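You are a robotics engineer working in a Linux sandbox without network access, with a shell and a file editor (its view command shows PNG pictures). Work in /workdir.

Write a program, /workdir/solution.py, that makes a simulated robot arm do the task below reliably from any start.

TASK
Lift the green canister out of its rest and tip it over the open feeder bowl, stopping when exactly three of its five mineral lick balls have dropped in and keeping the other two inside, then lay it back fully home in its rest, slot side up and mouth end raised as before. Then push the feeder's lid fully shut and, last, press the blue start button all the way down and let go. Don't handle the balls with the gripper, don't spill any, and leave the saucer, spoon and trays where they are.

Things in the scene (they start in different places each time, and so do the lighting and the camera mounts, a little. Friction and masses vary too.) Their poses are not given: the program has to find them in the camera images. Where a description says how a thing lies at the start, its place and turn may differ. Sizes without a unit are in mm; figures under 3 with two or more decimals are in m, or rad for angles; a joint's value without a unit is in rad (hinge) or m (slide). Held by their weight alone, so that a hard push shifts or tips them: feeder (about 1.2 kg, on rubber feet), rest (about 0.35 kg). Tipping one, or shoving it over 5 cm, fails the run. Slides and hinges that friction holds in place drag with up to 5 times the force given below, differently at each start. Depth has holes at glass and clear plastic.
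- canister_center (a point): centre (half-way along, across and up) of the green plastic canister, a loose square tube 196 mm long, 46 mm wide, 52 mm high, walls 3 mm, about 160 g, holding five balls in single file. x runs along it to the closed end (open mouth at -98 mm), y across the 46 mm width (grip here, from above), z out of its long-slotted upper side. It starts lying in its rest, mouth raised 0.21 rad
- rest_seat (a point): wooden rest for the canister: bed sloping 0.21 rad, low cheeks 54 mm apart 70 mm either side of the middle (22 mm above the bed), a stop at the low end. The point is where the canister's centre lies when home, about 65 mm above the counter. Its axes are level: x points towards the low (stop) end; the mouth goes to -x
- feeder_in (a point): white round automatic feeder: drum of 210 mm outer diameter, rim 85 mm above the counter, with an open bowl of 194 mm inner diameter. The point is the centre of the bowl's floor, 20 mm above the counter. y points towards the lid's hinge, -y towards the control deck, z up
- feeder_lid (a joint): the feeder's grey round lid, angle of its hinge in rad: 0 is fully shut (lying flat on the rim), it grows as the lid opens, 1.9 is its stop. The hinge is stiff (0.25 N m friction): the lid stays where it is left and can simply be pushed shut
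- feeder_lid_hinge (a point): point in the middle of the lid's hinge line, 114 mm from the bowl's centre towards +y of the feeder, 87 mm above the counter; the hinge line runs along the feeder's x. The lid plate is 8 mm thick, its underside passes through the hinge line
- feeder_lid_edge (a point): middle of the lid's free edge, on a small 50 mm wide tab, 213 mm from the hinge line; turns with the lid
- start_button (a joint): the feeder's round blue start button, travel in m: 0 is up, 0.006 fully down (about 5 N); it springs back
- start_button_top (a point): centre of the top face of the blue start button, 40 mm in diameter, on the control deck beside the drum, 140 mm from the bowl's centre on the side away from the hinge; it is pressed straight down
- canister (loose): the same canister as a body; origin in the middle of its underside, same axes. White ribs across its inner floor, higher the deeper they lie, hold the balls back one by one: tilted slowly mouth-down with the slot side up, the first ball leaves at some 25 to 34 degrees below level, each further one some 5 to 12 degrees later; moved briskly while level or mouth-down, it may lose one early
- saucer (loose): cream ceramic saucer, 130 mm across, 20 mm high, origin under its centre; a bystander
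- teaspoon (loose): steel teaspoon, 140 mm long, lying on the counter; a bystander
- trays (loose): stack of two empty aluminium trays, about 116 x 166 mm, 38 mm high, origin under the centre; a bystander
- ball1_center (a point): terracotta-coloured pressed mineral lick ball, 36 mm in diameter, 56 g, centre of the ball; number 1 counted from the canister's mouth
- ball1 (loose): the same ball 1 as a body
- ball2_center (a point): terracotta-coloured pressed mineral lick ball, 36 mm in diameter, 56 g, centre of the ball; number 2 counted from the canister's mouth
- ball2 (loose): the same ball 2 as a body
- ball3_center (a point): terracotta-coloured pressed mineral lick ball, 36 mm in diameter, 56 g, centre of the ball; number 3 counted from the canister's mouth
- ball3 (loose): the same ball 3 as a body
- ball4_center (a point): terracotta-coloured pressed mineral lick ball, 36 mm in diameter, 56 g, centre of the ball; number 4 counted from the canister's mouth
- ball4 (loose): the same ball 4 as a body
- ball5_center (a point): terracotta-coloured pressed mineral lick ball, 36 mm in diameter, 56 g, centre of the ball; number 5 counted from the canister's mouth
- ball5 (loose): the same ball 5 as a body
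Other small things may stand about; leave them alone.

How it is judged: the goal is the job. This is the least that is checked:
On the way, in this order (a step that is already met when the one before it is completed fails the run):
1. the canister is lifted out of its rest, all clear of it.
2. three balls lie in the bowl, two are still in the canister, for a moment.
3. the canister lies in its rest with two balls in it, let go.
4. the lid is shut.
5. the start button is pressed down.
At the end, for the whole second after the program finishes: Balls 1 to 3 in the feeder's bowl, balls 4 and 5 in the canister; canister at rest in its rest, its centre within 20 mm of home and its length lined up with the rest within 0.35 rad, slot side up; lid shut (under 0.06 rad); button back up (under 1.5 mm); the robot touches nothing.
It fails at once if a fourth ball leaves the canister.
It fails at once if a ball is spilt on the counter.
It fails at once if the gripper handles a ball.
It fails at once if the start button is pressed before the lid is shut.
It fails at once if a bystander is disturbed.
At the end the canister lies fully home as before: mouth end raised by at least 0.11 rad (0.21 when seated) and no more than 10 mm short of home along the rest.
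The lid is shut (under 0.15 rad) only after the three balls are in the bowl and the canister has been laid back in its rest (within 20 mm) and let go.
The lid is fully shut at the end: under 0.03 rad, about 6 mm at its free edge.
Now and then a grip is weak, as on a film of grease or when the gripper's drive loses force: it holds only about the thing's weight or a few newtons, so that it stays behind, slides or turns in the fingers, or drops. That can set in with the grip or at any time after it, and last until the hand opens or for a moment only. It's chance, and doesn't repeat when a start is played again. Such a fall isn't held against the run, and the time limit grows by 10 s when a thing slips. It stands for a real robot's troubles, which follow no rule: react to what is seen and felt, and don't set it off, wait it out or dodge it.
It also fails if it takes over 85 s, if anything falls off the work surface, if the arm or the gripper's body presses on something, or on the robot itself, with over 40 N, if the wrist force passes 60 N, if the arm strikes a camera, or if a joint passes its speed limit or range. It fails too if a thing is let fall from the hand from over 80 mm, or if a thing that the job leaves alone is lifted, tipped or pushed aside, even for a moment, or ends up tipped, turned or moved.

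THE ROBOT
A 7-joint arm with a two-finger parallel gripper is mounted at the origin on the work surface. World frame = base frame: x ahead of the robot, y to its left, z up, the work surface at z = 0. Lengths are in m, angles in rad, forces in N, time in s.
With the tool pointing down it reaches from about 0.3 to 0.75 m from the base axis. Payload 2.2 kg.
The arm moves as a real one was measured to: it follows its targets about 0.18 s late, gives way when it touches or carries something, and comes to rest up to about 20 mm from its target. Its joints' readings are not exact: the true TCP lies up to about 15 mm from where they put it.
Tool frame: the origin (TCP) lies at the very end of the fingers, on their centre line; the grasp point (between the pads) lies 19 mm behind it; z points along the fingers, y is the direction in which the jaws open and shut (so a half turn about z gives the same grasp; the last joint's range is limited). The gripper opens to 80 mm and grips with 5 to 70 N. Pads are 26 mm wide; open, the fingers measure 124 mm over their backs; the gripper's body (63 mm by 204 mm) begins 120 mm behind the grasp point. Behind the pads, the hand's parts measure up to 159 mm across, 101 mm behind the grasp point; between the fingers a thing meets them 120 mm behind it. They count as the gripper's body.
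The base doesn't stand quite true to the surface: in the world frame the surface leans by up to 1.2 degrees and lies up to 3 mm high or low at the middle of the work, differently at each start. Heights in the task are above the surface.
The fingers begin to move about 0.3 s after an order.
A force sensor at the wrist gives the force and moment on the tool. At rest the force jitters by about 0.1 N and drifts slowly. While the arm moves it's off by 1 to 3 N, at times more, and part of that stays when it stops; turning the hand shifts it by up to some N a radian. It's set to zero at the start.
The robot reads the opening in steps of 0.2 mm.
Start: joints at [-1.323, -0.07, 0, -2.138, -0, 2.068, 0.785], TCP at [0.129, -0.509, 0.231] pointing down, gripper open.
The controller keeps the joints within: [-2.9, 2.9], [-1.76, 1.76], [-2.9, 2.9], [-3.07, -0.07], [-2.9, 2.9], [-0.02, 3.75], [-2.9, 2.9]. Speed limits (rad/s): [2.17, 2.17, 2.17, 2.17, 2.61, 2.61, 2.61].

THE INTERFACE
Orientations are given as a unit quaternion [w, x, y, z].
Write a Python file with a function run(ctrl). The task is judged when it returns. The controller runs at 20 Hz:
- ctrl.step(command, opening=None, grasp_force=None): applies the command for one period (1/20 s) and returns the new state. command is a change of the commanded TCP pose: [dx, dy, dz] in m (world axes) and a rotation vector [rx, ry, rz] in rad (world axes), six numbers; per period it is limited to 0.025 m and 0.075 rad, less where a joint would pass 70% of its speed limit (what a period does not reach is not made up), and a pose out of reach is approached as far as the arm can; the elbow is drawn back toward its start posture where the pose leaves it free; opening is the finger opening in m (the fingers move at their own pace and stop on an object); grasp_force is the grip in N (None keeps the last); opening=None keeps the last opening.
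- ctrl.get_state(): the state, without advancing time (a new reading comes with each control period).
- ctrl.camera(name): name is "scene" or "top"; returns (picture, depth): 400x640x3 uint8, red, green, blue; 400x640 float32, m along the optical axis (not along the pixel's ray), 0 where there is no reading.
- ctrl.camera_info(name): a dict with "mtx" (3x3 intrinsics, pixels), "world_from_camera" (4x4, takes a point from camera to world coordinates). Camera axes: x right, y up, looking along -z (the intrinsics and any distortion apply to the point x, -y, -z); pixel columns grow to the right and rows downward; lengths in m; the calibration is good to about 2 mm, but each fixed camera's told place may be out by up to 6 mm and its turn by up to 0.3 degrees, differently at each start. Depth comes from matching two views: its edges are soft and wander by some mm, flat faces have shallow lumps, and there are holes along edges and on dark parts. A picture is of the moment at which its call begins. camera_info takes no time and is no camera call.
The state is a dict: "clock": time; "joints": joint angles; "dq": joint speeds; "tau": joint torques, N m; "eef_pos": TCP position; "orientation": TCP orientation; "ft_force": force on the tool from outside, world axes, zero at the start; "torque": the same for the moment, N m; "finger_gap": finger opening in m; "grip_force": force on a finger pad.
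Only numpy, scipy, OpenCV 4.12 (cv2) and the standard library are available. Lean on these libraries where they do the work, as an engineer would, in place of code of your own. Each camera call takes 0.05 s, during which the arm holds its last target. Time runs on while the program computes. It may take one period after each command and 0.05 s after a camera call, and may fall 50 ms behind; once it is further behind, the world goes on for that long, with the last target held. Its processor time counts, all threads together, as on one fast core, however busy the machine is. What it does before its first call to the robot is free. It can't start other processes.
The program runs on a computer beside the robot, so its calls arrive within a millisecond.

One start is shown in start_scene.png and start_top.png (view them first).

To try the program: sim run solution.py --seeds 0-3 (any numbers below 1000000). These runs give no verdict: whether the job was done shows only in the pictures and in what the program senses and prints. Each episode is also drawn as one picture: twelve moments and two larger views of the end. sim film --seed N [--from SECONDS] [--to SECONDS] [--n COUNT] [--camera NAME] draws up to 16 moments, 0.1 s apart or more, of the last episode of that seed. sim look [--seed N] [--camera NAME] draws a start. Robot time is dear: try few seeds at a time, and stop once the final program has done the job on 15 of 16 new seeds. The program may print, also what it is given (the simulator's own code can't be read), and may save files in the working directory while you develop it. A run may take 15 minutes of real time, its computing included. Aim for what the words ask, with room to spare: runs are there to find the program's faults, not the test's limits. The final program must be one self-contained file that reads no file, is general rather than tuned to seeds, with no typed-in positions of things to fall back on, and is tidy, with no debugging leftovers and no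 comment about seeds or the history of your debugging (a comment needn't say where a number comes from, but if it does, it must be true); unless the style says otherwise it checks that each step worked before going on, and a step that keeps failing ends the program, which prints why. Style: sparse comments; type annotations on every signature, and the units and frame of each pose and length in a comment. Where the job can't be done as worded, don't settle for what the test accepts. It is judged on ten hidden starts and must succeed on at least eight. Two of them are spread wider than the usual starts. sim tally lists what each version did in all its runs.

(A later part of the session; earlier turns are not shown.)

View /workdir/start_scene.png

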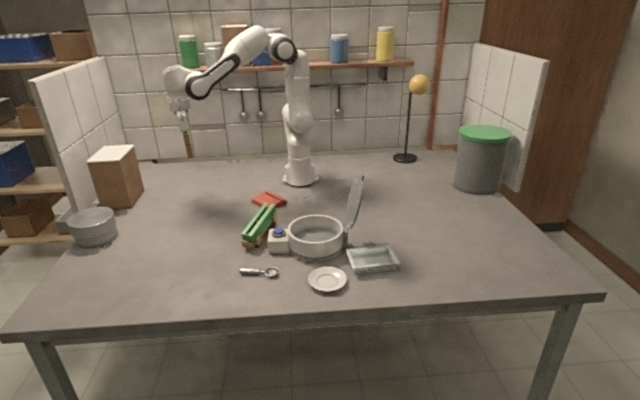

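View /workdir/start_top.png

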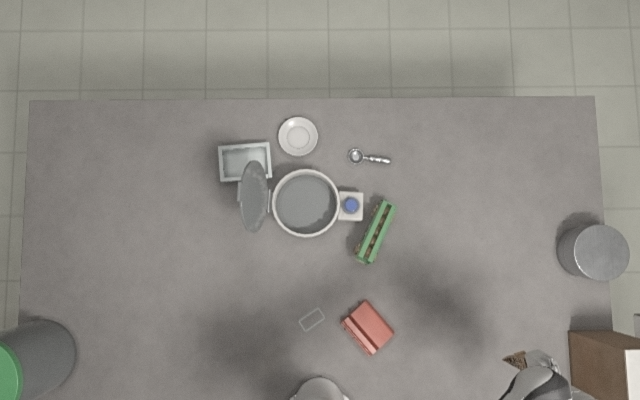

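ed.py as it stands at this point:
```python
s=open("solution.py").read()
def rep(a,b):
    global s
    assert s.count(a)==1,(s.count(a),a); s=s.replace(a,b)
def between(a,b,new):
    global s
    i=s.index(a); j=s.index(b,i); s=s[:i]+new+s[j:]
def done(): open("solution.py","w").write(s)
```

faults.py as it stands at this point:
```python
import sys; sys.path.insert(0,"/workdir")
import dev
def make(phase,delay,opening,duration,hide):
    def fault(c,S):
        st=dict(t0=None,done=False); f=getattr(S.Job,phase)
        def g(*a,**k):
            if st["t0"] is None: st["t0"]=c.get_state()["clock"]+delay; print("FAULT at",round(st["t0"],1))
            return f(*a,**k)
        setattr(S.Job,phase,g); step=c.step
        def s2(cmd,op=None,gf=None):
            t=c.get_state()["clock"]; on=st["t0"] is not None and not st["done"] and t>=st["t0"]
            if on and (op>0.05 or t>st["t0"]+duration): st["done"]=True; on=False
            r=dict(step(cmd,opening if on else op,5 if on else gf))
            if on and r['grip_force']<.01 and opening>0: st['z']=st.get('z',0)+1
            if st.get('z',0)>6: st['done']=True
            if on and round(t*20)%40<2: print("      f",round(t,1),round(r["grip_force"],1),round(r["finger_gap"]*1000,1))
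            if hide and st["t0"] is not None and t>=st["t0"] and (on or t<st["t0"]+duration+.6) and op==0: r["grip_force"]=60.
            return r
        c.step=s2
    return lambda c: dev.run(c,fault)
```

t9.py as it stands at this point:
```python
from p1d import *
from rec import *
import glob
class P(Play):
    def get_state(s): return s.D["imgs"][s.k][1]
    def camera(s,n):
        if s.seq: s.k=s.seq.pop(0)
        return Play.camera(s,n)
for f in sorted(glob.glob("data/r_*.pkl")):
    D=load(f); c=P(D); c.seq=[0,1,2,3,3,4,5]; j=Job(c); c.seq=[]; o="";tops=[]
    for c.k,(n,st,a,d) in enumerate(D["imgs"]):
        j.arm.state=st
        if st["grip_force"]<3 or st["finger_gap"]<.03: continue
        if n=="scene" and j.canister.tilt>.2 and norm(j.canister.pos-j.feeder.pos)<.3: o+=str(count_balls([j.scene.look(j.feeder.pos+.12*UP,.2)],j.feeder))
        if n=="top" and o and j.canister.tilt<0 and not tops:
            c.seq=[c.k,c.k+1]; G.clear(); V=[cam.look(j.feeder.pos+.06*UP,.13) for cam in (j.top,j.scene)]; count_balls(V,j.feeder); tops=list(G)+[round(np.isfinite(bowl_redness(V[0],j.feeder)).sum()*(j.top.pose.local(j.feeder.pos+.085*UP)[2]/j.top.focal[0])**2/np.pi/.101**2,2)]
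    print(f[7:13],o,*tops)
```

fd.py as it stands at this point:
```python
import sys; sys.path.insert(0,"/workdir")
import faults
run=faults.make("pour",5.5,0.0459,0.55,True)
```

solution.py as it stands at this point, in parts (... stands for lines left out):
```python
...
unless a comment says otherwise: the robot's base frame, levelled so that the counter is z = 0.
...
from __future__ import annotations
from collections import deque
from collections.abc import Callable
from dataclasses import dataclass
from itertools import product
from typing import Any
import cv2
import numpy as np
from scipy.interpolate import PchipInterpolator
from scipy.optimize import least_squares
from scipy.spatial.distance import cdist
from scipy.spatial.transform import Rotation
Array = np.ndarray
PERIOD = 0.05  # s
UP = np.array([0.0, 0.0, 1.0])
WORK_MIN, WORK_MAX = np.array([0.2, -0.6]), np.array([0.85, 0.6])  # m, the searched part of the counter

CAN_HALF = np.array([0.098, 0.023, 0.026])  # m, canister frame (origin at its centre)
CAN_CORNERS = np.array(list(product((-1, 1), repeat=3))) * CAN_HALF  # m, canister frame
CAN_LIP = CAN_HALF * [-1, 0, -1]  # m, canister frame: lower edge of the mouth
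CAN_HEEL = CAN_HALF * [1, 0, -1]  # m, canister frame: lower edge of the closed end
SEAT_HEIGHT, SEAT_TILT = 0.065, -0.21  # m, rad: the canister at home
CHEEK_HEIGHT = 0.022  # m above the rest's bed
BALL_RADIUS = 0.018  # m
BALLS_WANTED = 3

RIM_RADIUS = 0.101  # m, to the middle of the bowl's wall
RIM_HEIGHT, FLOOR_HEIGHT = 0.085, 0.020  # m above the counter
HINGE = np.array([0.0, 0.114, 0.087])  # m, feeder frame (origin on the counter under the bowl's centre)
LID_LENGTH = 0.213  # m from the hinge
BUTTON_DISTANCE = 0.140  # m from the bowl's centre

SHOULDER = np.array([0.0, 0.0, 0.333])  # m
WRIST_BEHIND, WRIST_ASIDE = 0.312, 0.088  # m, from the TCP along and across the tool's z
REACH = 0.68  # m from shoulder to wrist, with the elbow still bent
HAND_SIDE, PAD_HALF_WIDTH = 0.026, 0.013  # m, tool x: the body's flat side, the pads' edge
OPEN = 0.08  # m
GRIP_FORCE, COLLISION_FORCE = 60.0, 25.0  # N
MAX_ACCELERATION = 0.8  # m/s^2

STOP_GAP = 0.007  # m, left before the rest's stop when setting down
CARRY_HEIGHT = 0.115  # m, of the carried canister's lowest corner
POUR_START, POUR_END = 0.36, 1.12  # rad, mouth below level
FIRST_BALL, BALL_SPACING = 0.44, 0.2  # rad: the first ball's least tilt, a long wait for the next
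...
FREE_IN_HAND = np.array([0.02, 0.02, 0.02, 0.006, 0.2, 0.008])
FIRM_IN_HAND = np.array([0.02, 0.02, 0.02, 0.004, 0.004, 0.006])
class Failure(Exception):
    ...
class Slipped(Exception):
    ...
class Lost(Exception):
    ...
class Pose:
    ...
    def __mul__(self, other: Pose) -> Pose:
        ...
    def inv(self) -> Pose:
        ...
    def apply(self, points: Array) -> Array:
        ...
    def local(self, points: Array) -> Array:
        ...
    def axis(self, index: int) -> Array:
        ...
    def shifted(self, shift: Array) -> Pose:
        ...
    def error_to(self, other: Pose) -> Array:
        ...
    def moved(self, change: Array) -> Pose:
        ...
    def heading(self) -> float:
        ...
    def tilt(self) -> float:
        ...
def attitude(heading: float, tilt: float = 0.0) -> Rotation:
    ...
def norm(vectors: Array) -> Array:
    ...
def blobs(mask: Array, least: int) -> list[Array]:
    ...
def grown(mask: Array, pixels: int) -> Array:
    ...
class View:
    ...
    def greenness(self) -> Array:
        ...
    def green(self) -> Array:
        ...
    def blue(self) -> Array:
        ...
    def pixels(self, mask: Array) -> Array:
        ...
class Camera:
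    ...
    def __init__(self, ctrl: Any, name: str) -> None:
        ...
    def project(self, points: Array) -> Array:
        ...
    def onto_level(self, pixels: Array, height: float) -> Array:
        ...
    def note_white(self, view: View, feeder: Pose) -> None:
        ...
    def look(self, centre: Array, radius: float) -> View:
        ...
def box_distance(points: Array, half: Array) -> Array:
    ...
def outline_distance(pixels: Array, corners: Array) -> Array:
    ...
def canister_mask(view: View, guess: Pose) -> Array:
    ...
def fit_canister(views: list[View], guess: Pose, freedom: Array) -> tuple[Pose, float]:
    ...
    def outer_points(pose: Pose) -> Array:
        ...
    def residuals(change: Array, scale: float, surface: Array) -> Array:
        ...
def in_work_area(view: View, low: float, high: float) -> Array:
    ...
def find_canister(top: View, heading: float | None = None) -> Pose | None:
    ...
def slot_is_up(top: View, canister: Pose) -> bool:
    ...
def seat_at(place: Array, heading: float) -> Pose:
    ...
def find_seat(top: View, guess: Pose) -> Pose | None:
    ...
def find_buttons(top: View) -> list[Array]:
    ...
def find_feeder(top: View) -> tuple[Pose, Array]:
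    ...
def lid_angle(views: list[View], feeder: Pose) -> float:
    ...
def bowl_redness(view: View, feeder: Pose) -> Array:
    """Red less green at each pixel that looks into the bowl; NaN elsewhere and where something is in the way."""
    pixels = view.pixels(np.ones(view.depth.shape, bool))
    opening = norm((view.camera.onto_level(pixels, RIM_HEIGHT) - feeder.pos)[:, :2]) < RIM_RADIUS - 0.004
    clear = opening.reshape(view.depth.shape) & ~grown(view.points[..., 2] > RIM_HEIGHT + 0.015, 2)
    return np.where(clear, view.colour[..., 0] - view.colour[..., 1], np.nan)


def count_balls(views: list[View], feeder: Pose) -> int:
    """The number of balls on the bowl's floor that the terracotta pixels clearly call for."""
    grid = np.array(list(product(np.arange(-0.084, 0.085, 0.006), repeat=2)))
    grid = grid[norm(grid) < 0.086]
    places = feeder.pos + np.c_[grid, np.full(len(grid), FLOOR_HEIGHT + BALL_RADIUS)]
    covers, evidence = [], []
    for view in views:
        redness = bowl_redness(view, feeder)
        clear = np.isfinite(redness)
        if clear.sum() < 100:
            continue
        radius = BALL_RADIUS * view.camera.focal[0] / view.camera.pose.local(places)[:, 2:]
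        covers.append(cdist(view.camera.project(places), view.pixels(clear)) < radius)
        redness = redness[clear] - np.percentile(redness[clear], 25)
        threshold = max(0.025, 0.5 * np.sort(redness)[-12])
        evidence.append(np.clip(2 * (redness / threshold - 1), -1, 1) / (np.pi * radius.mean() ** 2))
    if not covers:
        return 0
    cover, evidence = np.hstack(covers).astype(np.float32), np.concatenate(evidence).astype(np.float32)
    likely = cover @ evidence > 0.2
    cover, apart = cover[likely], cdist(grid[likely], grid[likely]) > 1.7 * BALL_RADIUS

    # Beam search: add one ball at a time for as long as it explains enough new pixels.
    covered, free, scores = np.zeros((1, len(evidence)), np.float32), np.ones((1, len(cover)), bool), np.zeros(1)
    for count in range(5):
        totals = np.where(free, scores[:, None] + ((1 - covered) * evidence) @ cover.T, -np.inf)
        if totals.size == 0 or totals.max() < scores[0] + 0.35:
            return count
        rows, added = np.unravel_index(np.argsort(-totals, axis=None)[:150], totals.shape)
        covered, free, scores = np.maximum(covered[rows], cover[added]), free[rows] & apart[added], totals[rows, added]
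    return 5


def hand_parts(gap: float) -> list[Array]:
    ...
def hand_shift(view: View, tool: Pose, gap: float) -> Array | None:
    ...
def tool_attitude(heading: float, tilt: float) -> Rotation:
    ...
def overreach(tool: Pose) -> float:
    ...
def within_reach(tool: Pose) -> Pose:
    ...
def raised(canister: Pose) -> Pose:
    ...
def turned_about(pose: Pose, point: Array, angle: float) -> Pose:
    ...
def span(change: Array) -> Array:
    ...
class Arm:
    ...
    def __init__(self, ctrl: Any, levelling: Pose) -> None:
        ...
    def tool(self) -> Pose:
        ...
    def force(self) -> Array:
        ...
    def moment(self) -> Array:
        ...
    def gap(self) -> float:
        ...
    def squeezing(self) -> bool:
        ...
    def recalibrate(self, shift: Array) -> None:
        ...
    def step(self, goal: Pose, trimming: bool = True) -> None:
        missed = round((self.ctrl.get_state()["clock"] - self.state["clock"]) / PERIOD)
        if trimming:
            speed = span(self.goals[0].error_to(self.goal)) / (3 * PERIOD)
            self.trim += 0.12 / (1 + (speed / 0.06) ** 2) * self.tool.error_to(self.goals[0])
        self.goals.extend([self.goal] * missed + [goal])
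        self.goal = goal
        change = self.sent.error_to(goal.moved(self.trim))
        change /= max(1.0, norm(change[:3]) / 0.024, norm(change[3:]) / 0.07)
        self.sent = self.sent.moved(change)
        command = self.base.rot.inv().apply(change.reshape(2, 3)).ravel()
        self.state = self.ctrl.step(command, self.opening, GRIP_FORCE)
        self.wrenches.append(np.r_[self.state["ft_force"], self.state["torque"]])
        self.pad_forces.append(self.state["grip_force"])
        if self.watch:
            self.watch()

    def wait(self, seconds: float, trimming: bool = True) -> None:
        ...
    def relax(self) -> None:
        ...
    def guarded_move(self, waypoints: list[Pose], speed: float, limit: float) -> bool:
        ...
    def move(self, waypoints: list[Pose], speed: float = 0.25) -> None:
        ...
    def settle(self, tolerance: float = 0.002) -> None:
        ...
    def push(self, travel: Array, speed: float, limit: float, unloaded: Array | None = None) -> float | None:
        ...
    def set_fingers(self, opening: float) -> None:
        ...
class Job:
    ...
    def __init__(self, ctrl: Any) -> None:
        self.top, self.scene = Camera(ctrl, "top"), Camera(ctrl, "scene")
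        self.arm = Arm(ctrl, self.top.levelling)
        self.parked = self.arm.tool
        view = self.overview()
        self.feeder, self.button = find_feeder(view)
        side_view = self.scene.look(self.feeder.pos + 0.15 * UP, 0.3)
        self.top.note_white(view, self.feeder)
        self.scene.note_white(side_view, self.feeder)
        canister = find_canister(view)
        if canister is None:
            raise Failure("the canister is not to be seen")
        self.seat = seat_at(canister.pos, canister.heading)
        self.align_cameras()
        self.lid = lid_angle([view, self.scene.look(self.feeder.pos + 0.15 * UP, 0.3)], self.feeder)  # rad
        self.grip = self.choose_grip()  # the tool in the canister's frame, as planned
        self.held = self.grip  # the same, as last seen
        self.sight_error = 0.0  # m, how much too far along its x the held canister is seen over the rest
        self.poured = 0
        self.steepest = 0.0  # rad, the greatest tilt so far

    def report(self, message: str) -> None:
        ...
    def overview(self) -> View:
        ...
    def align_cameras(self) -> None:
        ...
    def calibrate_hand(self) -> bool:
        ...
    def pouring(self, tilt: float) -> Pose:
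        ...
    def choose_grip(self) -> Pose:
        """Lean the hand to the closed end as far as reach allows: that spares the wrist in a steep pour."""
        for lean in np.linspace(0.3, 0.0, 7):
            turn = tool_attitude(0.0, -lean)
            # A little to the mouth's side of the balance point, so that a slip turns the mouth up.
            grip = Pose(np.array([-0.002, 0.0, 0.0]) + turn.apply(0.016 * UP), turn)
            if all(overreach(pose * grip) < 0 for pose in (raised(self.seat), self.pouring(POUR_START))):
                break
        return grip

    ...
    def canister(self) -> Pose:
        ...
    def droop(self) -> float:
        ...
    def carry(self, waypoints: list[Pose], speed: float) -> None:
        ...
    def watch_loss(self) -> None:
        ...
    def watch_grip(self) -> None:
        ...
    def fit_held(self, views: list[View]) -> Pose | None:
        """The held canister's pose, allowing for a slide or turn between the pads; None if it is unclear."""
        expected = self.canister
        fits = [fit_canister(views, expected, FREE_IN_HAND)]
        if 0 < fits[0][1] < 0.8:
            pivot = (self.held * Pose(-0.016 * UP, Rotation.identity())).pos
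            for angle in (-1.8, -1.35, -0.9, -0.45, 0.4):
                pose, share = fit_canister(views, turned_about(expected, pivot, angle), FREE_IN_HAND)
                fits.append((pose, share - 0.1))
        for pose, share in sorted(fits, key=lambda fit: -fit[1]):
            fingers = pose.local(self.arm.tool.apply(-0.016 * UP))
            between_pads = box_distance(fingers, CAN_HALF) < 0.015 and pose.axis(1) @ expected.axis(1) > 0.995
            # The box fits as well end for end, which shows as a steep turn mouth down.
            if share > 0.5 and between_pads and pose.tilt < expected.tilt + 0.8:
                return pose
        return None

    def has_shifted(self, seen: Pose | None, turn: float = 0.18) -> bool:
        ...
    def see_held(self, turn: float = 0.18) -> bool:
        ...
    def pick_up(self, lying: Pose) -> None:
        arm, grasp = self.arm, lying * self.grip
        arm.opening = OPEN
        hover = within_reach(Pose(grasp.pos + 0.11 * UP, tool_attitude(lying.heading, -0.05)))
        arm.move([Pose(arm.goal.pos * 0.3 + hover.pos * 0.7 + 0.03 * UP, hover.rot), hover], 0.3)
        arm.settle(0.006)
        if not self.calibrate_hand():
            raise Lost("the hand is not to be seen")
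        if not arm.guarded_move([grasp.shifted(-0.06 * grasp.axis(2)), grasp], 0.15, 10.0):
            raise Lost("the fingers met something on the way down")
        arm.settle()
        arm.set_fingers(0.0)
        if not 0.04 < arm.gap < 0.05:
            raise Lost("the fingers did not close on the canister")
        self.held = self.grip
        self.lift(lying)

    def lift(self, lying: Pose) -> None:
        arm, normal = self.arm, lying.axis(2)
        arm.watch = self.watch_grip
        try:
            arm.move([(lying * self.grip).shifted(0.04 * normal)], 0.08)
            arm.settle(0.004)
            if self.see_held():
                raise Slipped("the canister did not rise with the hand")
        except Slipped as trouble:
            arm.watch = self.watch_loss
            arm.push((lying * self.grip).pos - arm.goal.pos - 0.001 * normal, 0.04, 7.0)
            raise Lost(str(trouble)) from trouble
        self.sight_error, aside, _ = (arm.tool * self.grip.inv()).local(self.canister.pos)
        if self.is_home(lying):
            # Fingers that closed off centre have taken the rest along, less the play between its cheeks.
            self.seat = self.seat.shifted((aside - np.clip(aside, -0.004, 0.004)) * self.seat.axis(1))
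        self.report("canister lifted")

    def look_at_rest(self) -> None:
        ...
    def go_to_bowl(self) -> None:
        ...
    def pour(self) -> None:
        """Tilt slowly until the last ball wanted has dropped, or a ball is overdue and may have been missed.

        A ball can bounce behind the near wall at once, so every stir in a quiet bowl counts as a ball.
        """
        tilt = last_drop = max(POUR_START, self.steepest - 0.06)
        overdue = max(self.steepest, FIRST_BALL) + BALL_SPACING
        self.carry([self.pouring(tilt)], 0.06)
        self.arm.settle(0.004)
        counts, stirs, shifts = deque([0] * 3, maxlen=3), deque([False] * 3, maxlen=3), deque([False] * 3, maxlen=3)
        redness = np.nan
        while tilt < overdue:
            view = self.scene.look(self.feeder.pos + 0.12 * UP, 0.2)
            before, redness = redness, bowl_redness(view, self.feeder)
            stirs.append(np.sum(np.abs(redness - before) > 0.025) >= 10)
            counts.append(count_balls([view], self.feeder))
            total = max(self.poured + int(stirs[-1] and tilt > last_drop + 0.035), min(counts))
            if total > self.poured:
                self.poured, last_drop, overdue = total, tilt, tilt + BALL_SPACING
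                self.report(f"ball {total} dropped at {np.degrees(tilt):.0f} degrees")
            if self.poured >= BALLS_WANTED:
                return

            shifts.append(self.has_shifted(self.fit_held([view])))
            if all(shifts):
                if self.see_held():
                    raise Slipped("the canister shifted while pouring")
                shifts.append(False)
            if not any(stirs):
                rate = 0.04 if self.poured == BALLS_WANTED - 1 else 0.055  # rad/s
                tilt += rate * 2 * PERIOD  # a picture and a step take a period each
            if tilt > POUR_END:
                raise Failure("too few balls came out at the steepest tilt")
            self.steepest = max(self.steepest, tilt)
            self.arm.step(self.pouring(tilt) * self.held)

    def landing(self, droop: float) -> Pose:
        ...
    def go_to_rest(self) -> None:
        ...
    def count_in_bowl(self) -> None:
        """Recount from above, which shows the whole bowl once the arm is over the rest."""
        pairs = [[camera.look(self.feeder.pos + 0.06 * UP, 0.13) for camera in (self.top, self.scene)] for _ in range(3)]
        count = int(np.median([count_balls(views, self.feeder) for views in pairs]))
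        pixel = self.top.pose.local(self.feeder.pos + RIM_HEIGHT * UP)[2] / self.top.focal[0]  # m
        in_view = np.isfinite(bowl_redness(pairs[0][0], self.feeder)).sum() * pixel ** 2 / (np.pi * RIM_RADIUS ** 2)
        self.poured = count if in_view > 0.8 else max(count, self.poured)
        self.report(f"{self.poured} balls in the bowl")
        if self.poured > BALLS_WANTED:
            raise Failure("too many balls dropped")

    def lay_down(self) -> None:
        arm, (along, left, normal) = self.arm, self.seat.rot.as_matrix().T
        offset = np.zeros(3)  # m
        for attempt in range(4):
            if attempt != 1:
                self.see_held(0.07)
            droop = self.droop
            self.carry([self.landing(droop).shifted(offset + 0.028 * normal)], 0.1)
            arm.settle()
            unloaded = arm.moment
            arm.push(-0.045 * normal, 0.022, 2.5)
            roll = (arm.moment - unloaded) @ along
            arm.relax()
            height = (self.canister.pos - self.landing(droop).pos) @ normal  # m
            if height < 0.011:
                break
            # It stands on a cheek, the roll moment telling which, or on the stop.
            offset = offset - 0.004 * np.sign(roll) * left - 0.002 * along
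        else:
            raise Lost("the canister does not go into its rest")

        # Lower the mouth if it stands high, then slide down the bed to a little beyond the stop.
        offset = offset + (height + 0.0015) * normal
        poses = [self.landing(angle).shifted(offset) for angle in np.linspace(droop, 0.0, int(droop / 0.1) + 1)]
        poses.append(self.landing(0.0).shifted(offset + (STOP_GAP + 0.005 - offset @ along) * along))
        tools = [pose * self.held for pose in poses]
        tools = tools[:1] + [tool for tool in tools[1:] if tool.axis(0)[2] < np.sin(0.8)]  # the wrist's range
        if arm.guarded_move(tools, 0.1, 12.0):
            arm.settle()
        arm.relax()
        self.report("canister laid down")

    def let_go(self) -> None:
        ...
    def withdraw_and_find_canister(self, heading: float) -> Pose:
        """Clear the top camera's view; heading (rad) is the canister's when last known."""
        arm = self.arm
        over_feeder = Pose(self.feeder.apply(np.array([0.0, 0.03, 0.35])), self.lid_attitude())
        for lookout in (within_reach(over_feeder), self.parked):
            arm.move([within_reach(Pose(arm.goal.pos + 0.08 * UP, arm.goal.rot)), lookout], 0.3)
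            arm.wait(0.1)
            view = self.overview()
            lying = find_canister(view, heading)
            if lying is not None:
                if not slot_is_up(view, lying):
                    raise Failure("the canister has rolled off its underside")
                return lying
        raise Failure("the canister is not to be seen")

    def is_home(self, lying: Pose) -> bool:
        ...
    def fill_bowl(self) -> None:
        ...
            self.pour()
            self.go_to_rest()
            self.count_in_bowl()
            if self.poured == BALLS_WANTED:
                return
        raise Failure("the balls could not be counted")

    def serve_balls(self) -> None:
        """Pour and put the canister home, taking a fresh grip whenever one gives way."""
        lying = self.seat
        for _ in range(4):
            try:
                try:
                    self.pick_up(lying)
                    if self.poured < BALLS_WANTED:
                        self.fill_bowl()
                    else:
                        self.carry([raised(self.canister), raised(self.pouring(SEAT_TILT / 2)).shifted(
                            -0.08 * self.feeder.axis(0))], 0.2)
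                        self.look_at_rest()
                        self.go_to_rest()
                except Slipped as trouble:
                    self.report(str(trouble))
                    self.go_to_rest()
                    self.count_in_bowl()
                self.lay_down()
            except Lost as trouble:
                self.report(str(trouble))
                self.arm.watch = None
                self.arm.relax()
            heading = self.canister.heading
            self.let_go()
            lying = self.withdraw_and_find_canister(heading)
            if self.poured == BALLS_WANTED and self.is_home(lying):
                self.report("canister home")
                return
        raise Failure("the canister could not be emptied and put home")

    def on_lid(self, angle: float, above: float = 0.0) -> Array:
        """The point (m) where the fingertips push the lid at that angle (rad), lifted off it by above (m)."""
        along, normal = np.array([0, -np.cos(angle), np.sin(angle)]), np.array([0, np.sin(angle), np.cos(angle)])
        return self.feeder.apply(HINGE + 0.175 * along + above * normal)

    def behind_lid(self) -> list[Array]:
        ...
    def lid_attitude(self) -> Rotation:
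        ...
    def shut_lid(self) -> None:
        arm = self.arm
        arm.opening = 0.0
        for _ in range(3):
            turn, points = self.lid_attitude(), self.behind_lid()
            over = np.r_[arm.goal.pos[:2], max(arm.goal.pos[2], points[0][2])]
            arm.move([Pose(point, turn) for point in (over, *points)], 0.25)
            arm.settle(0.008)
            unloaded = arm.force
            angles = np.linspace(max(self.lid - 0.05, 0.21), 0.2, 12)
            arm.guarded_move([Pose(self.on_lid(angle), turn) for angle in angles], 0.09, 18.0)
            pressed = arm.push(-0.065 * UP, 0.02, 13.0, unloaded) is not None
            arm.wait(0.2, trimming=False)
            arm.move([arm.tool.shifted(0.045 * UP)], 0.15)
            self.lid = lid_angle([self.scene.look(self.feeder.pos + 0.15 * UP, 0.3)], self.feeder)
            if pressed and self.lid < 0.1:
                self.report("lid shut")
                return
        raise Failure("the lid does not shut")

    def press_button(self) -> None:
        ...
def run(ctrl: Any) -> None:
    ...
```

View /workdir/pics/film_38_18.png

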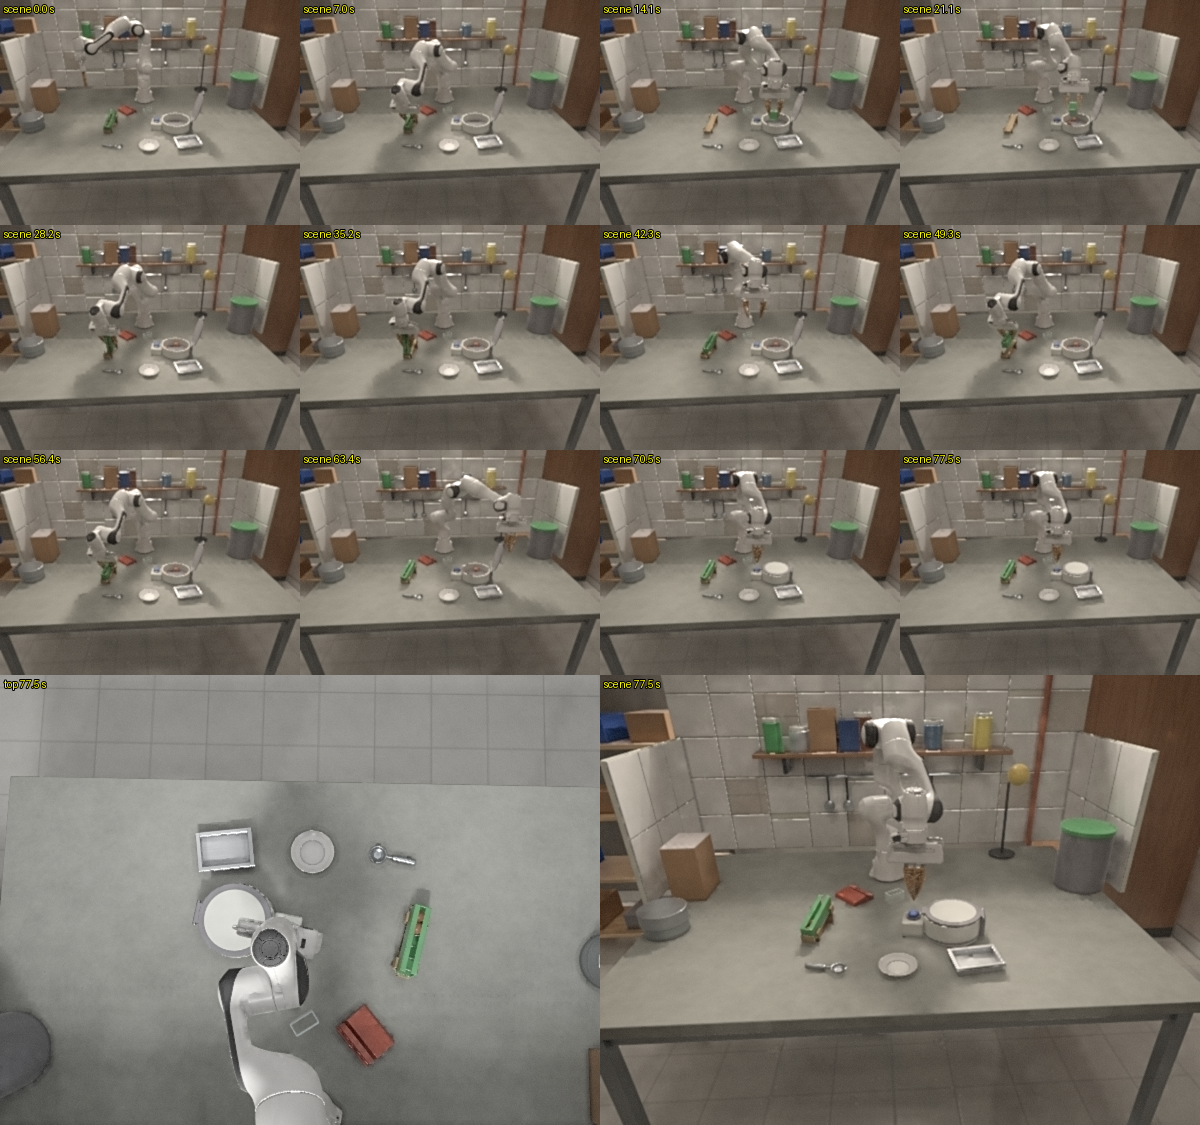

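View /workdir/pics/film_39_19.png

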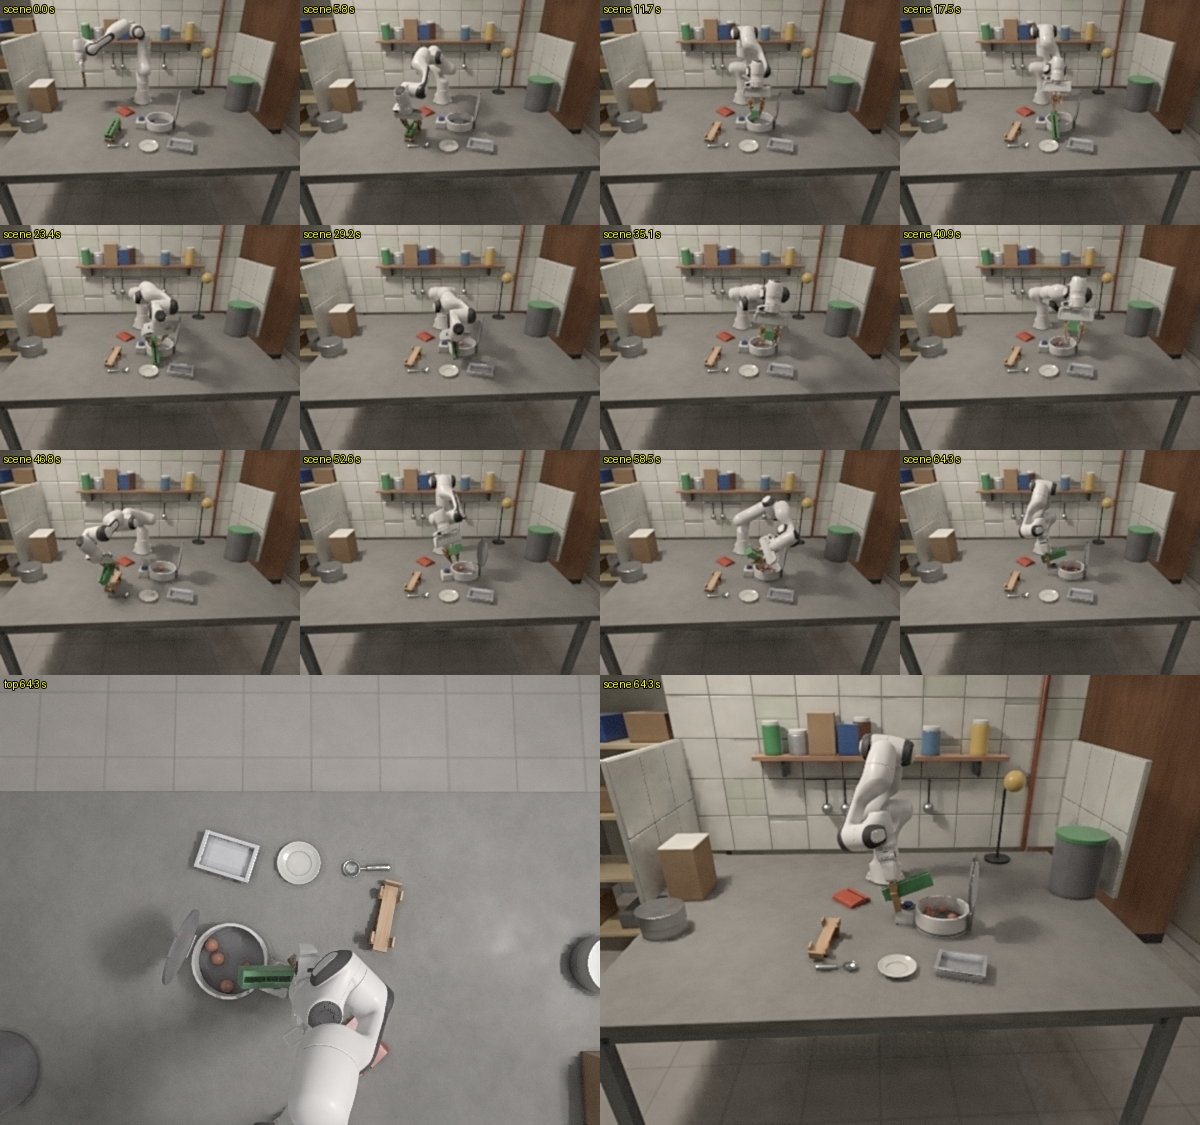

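```bash
cd /workdir; python3 - <<'E'
from ed import *
between("def count_balls","    likely = cover",'''def count_balls(view: View, feeder: Pose) -> int:
    """The number of balls on the bowl's floor that the terracotta pixels clearly call for."""
    redness = bowl_redness(view, feeder)
    clear = np.isfinite(redness)
    if clear.sum() < 100:
        return 0
    grid = np.array(list(product(np.arange(-0.084, 0.085, 0.006), repeat=2)))
    grid = grid[norm(grid) < 0.086]
    places = feeder.pos + np.c_[grid, np.full(len(grid), FLOOR_HEIGHT + BALL_RADIUS)]
    radius = BALL_RADIUS * view.camera.focal[0] / view.camera.pose.local(places)[:, 2:]  # pixels
    cover = (cdist(view.camera.project(places), view.pixels(clear)) < radius).astype(np.float32)
    redness = redness[clear] - np.percentile(redness[clear], 25)
    threshold = max(0.025, 0.48 * np.sort(redness)[-12])
    evidence = (np.clip(2 * (redness / threshold - 1), -1, 1) / (np.pi * radius.mean() ** 2)).astype(np.float32)
''')
rep("count_balls([view], self.feeder)","count_balls(view, self.feeder)")
between("        pairs = [[camera.look","        self.poured = count if",'''        views = [self.top.look(self.feeder.pos + 0.06 * UP, 0.13) for _ in range(3)]
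        count = sorted(count_balls(view, self.feeder) for view in views)[1]
        pixel = self.top.pose.local(self.feeder.pos + RIM_HEIGHT * UP)[2] / self.top.focal[0]  # m
        in_view = np.isfinite(bowl_redness(views[0], self.feeder)).sum() * pixel ** 2 / (np.pi * RIM_RADIUS ** 2)
''')
rep("in_view > 0.8 else","in_view > 0.88 else")
rep("""        if trimming:
            speed = span(self.goals[0].error_to(self.goal)) / (3 * PERIOD)
            self.trim += 0.12 / (1 + (speed / 0.06) ** 2) * self.tool.error_to(self.goals[0])
""","""        error = self.tool.error_to(self.goals[0])
        if span(error) > 0.1:
            raise Failure("the arm does not follow its targets")
        if trimming:
            speed = span(self.goals[0].error_to(self.goal)) / (3 * PERIOD)
            self.trim += 0.12 / (1 + (speed / 0.06) ** 2) * error
""")
rep("np.sin(0.8)]","np.sin(0.65)]")
rep("""        arm, grasp = self.arm, lying * self.grip
""","""        arm = self.arm
        # A canister that stands mouth up after a fall is gripped with the hand as upright as need be.
        grasps = [turned_about(lying, GRASP_POINT, angle) * self.grip for angle in np.arange(0.0, 1.15, 0.05)]
        grasp = next((pose for pose in grasps if pose.axis(0)[2] > -0.55 and overreach(pose) < 0.015), None)
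        if grasp is None:
            raise Failure("the canister is out of reach")
        self.held = lying.inv() * grasp
""")
rep("""        self.held = self.grip
        self.lift(lying)

    def lift(self, lying: Pose) -> None:
        arm, normal = self.arm, lying.axis(2)
""","""        self.lift(lying)

    def lift(self, lying: Pose) -> None:
        arm, held, normal = self.arm, self.held, lying.axis(2)
""")
rep("(lying * self.grip).shifted","(lying * held).shifted"); rep("(lying * self.grip).pos","(lying * held).pos"); rep("(arm.tool * self.grip.inv())","(arm.tool * held.inv())")
rep("""            # A little to the mouth's side of the balance point, so that a slip turns the mouth up.
            grip = Pose(np.array([-0.002, 0.0, 0.0]) + turn.apply(0.016 * UP), turn)
""","""            grip = Pose(GRASP_POINT - turn.apply(PADS), turn)
""")
rep("(self.held * Pose(-0.016 * UP, Rotation.identity())).pos","self.held.apply(PADS)"); rep("self.arm.tool.apply(-0.016 * UP)","self.arm.tool.apply(PADS)")
rep("OPEN = 0.08","PADS = np.array([0.0, 0.0, -0.016])  # m, tool frame: the point put on GRASP_POINT\nOPEN = 0.08")
rep("SEAT_HEIGHT, SEAT_TILT =","GRASP_POINT = np.array([-0.002, 0.0, 0.0])  # m, canister frame: mouthwards, so a slip turns the mouth up\nSEAT_HEIGHT, SEAT_TILT =")
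between("    def serve_balls","    def on_lid",'''    def handle(self, lying: Pose) -> None:
        """With one grip: pick the canister up, pour if that is still to do, and lay it in its rest."""
        self.pick_up(lying)
        if not self.is_home(lying):
            self.count_in_bowl()
        try:
            if self.poured < BALLS_WANTED and self.droop < 0.15:
                self.fill_bowl()
            else:
                self.arm.watch = self.watch_loss
                aside = Pose(self.feeder.pos * [1, 1, 0], self.landing(self.droop).rot)
                self.carry([raised(self.canister), raised(aside)], 0.2)
                self.look_at_rest()
                self.go_to_rest()
        except Slipped as trouble:
            self.report(str(trouble))
            self.go_to_rest()
            self.count_in_bowl()
        self.lay_down()

    def serve_balls(self) -> None:
        """Pour and put the canister home, taking a fresh grip whenever one gives way."""
        lying = self.seat
        for _ in range(4):
            try:
                self.handle(lying)
            except Lost as trouble:
                self.report(str(trouble))
                self.arm.watch = None
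                self.arm.relax()
            heading = self.canister.heading
            self.let_go()
            lying = self.withdraw_and_find_canister(heading)
            if self.poured == BALLS_WANTED and self.is_home(lying):
                self.report("canister home")
                return
        raise Failure("four grips did not get the balls poured and the canister home")

''')
rep("aside = Pose(self.feeder.pos * [1, 1, 0], self.landing(self.droop).rot)","aside = Pose(self.feeder.pos + 0.03 * self.feeder.axis(0) - 0.07 * self.feeder.axis(1),\n                             attitude(self.feeder.heading, -0.1 - self.droop))")
rep("self.carry([raised(self.canister), raised(aside)], 0.2)","self.arm.move([within_reach(raised(pose) * self.held) for pose in (self.canister, aside)], 0.2)")
done()
s=open("solution.py").read()
open("p1d.py","w").write(s.replace("        if totals.size == 0","        G.append(round(float(totals.max()-scores[0]),2) if totals.size else 0)\n        if totals.size == 0")+"\nG=[]\n")
s=open("t9.py").read().replace("count_balls([j.scene.look(j.feeder.pos+.12*UP,.2)],","count_balls(j.scene.look(j.feeder.pos+.12*UP,.2),").replace("count_balls(V,","count_balls(V[0],").replace("c.seq=[c.k,c.k+1]","c.seq=[c.k]").replace("(j.top,j.scene)","(j.top,)").replace("print(f[7:13],o,","print(f[7:13],max(o),")
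open("t9.py","w").write(s)
E
OMP_NUM_THREADS=1 python3 t9.py
F='grep -v -e "   lid" -e printed -e counts -e "  f "'
mk(){ printf 'import sys; sys.path.insert(0,"/workdir")\nimport faults\nrun=faults.make(%s)\n' "$2" > $1.py; }
mk fe '"lift",0.0,0.0459,99,True'; mk ff '"pour",5.5,0.04583,99,True'
sim run fd.py --seeds 19 | eval $F; sim run fe.py --seeds 20 | eval $F; sim run ff.py --seeds 21 | eval $F
```

```text
468011 2 0.89 0.77 0.73 -inf 0.93
468949 3 0.91 0.77 0.71 -inf 0.92
469573 2 0.88 0.84 0.82 -inf 0.92
473439 2 0.85 0.82 0.79 -inf 0.92
474265 2 0.87 0.83 0.83 -inf 0.92
478354 3 0.8 0.78 0.72 -inf 0.92
486876 1 0.96 0.82 0.7 -inf 0.92
489735 2 0.9 0.83 0.79 -inf 0.93
489803 3 0.91 -0.34 0.32
490300 2 0.94 0.88 0.77 -inf 0.92
494475 2 0.76 0.75 0.67 -inf 0.92
500619 2 0.93 0.78 0.65 -inf 0.92
503750 1 0.94 0.82 0.77 -inf 0.92
513223 2 0.87 0.67 0.44 -inf 0.93
522060 2 0.93 0.87 0.74 -inf 0.93
527356 3 0.94 0.89 0.87 -inf 0.92
528343 2 0.98 0.79 0.76 -inf 0.93
seed 19: ran (21.29 s, 0.14 s of it while the program computed)
  peaks (forces smoothed over 0.04 s; joint_speed as a share of its limit): {'wrist_N': 5.35, 'joint_speed': 0.59}
       cal [ 4 11 -3]
       held 7.2 False [  7  -5   4  -3  -1 -18]
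       home [0 0 0] [0 0 0]
      7.0 s  canister lifted
       home [ 0 -1  0] [0 0 0]
       seat [-1  1  0  0  0 -3]
       held 10.4 False [ -1   3   7  -6  -3 -20]
    FAULT at 15.9
     15.0 s  ball 1 dropped at 32 degrees
     17.1 s  the canister left the fingers
    Stopped: the canister has rolled off its underside.
       qmin [-1.32 -0.34  0.   -2.48 -0.48  1.61  0.41] qmax [ 0.22  0.88  0.32 -1.1   0.    2.88  1.54]
seed 19 drawn, picture: /workdir/pics/film_40_19.png
1 run
seed 20: ran (17.4 s)
  peaks (forces smoothed over 0.04 s; joint_speed as a share of its limit): {'wrist_N': 6.1, 'joint_speed': 0.61}
       cal [-6  0  7]
    FAULT at 6.7
       held 7.7 False [12 -6 13 -3 -1 -8]
       home [0 0 0] [0 0 0]
      7.6 s  canister lifted
       home [ 0 -2  0] [0 0 0]
      9.2 s  the canister left the fingers
    Stopped: the canister is not to be seen.
       qmin [-1.32 -0.83 -0.68 -2.47 -0.29  1.47 -0.08] qmax [ 0.13  0.77  0.43 -1.3   0.11  2.13  1.21]
seed 20 drawn, picture: /workdir/pics/film_41_20.png
1 run
seed 21: ran (46.95 s, 1.0 s of it while the program computed)
  peaks (forces smoothed over 0.04 s; joint_speed as a share of its limit): {'wrist_N': 9.01, 'joint_speed': 0.63}
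       cal [ 1  8 11]
       held 7.9 False [ 7 -7 -2 -1 -2  1]
       home [0 0 0] [0 0 0]
      7.8 s  canister lifted
       home [ 0 -3  0] [0 0 0]
       seat [ 0  2  0  0  0 -6]
       held 11.0 False [-6 -1  5 -1 -2  2]
    FAULT at 16.5
     15.4 s  ball 1 dropped at 32 degrees
     17.6 s  ball 2 dropped at 36 degrees
     19.7 s  the canister left the fingers
       cal [-1  5  1]
     27.5 s  the fingers did not close on the canister
       cal [0 1 1]
     35.2 s  the fingers did not close on the canister
       cal [ 0 -1  0]
     43.0 s  the fingers did not close on the canister
    Stopped: four grips did not get the balls poured and the canister home.
       qmin [-1.32 -0.14 -0.05 -2.24 -0.34  1.35  0.09] qmax [ 0.42  1.04  0.37 -0.71  0.1   2.58  1.52]
seed 21 drawn, picture: /workdir/pics/film_42_21.png
1 run
```

View /workdir/pics/film_41_20.png

View /workdir/pics/film_42_21.png

View /workdir/pics/film_40_19.png

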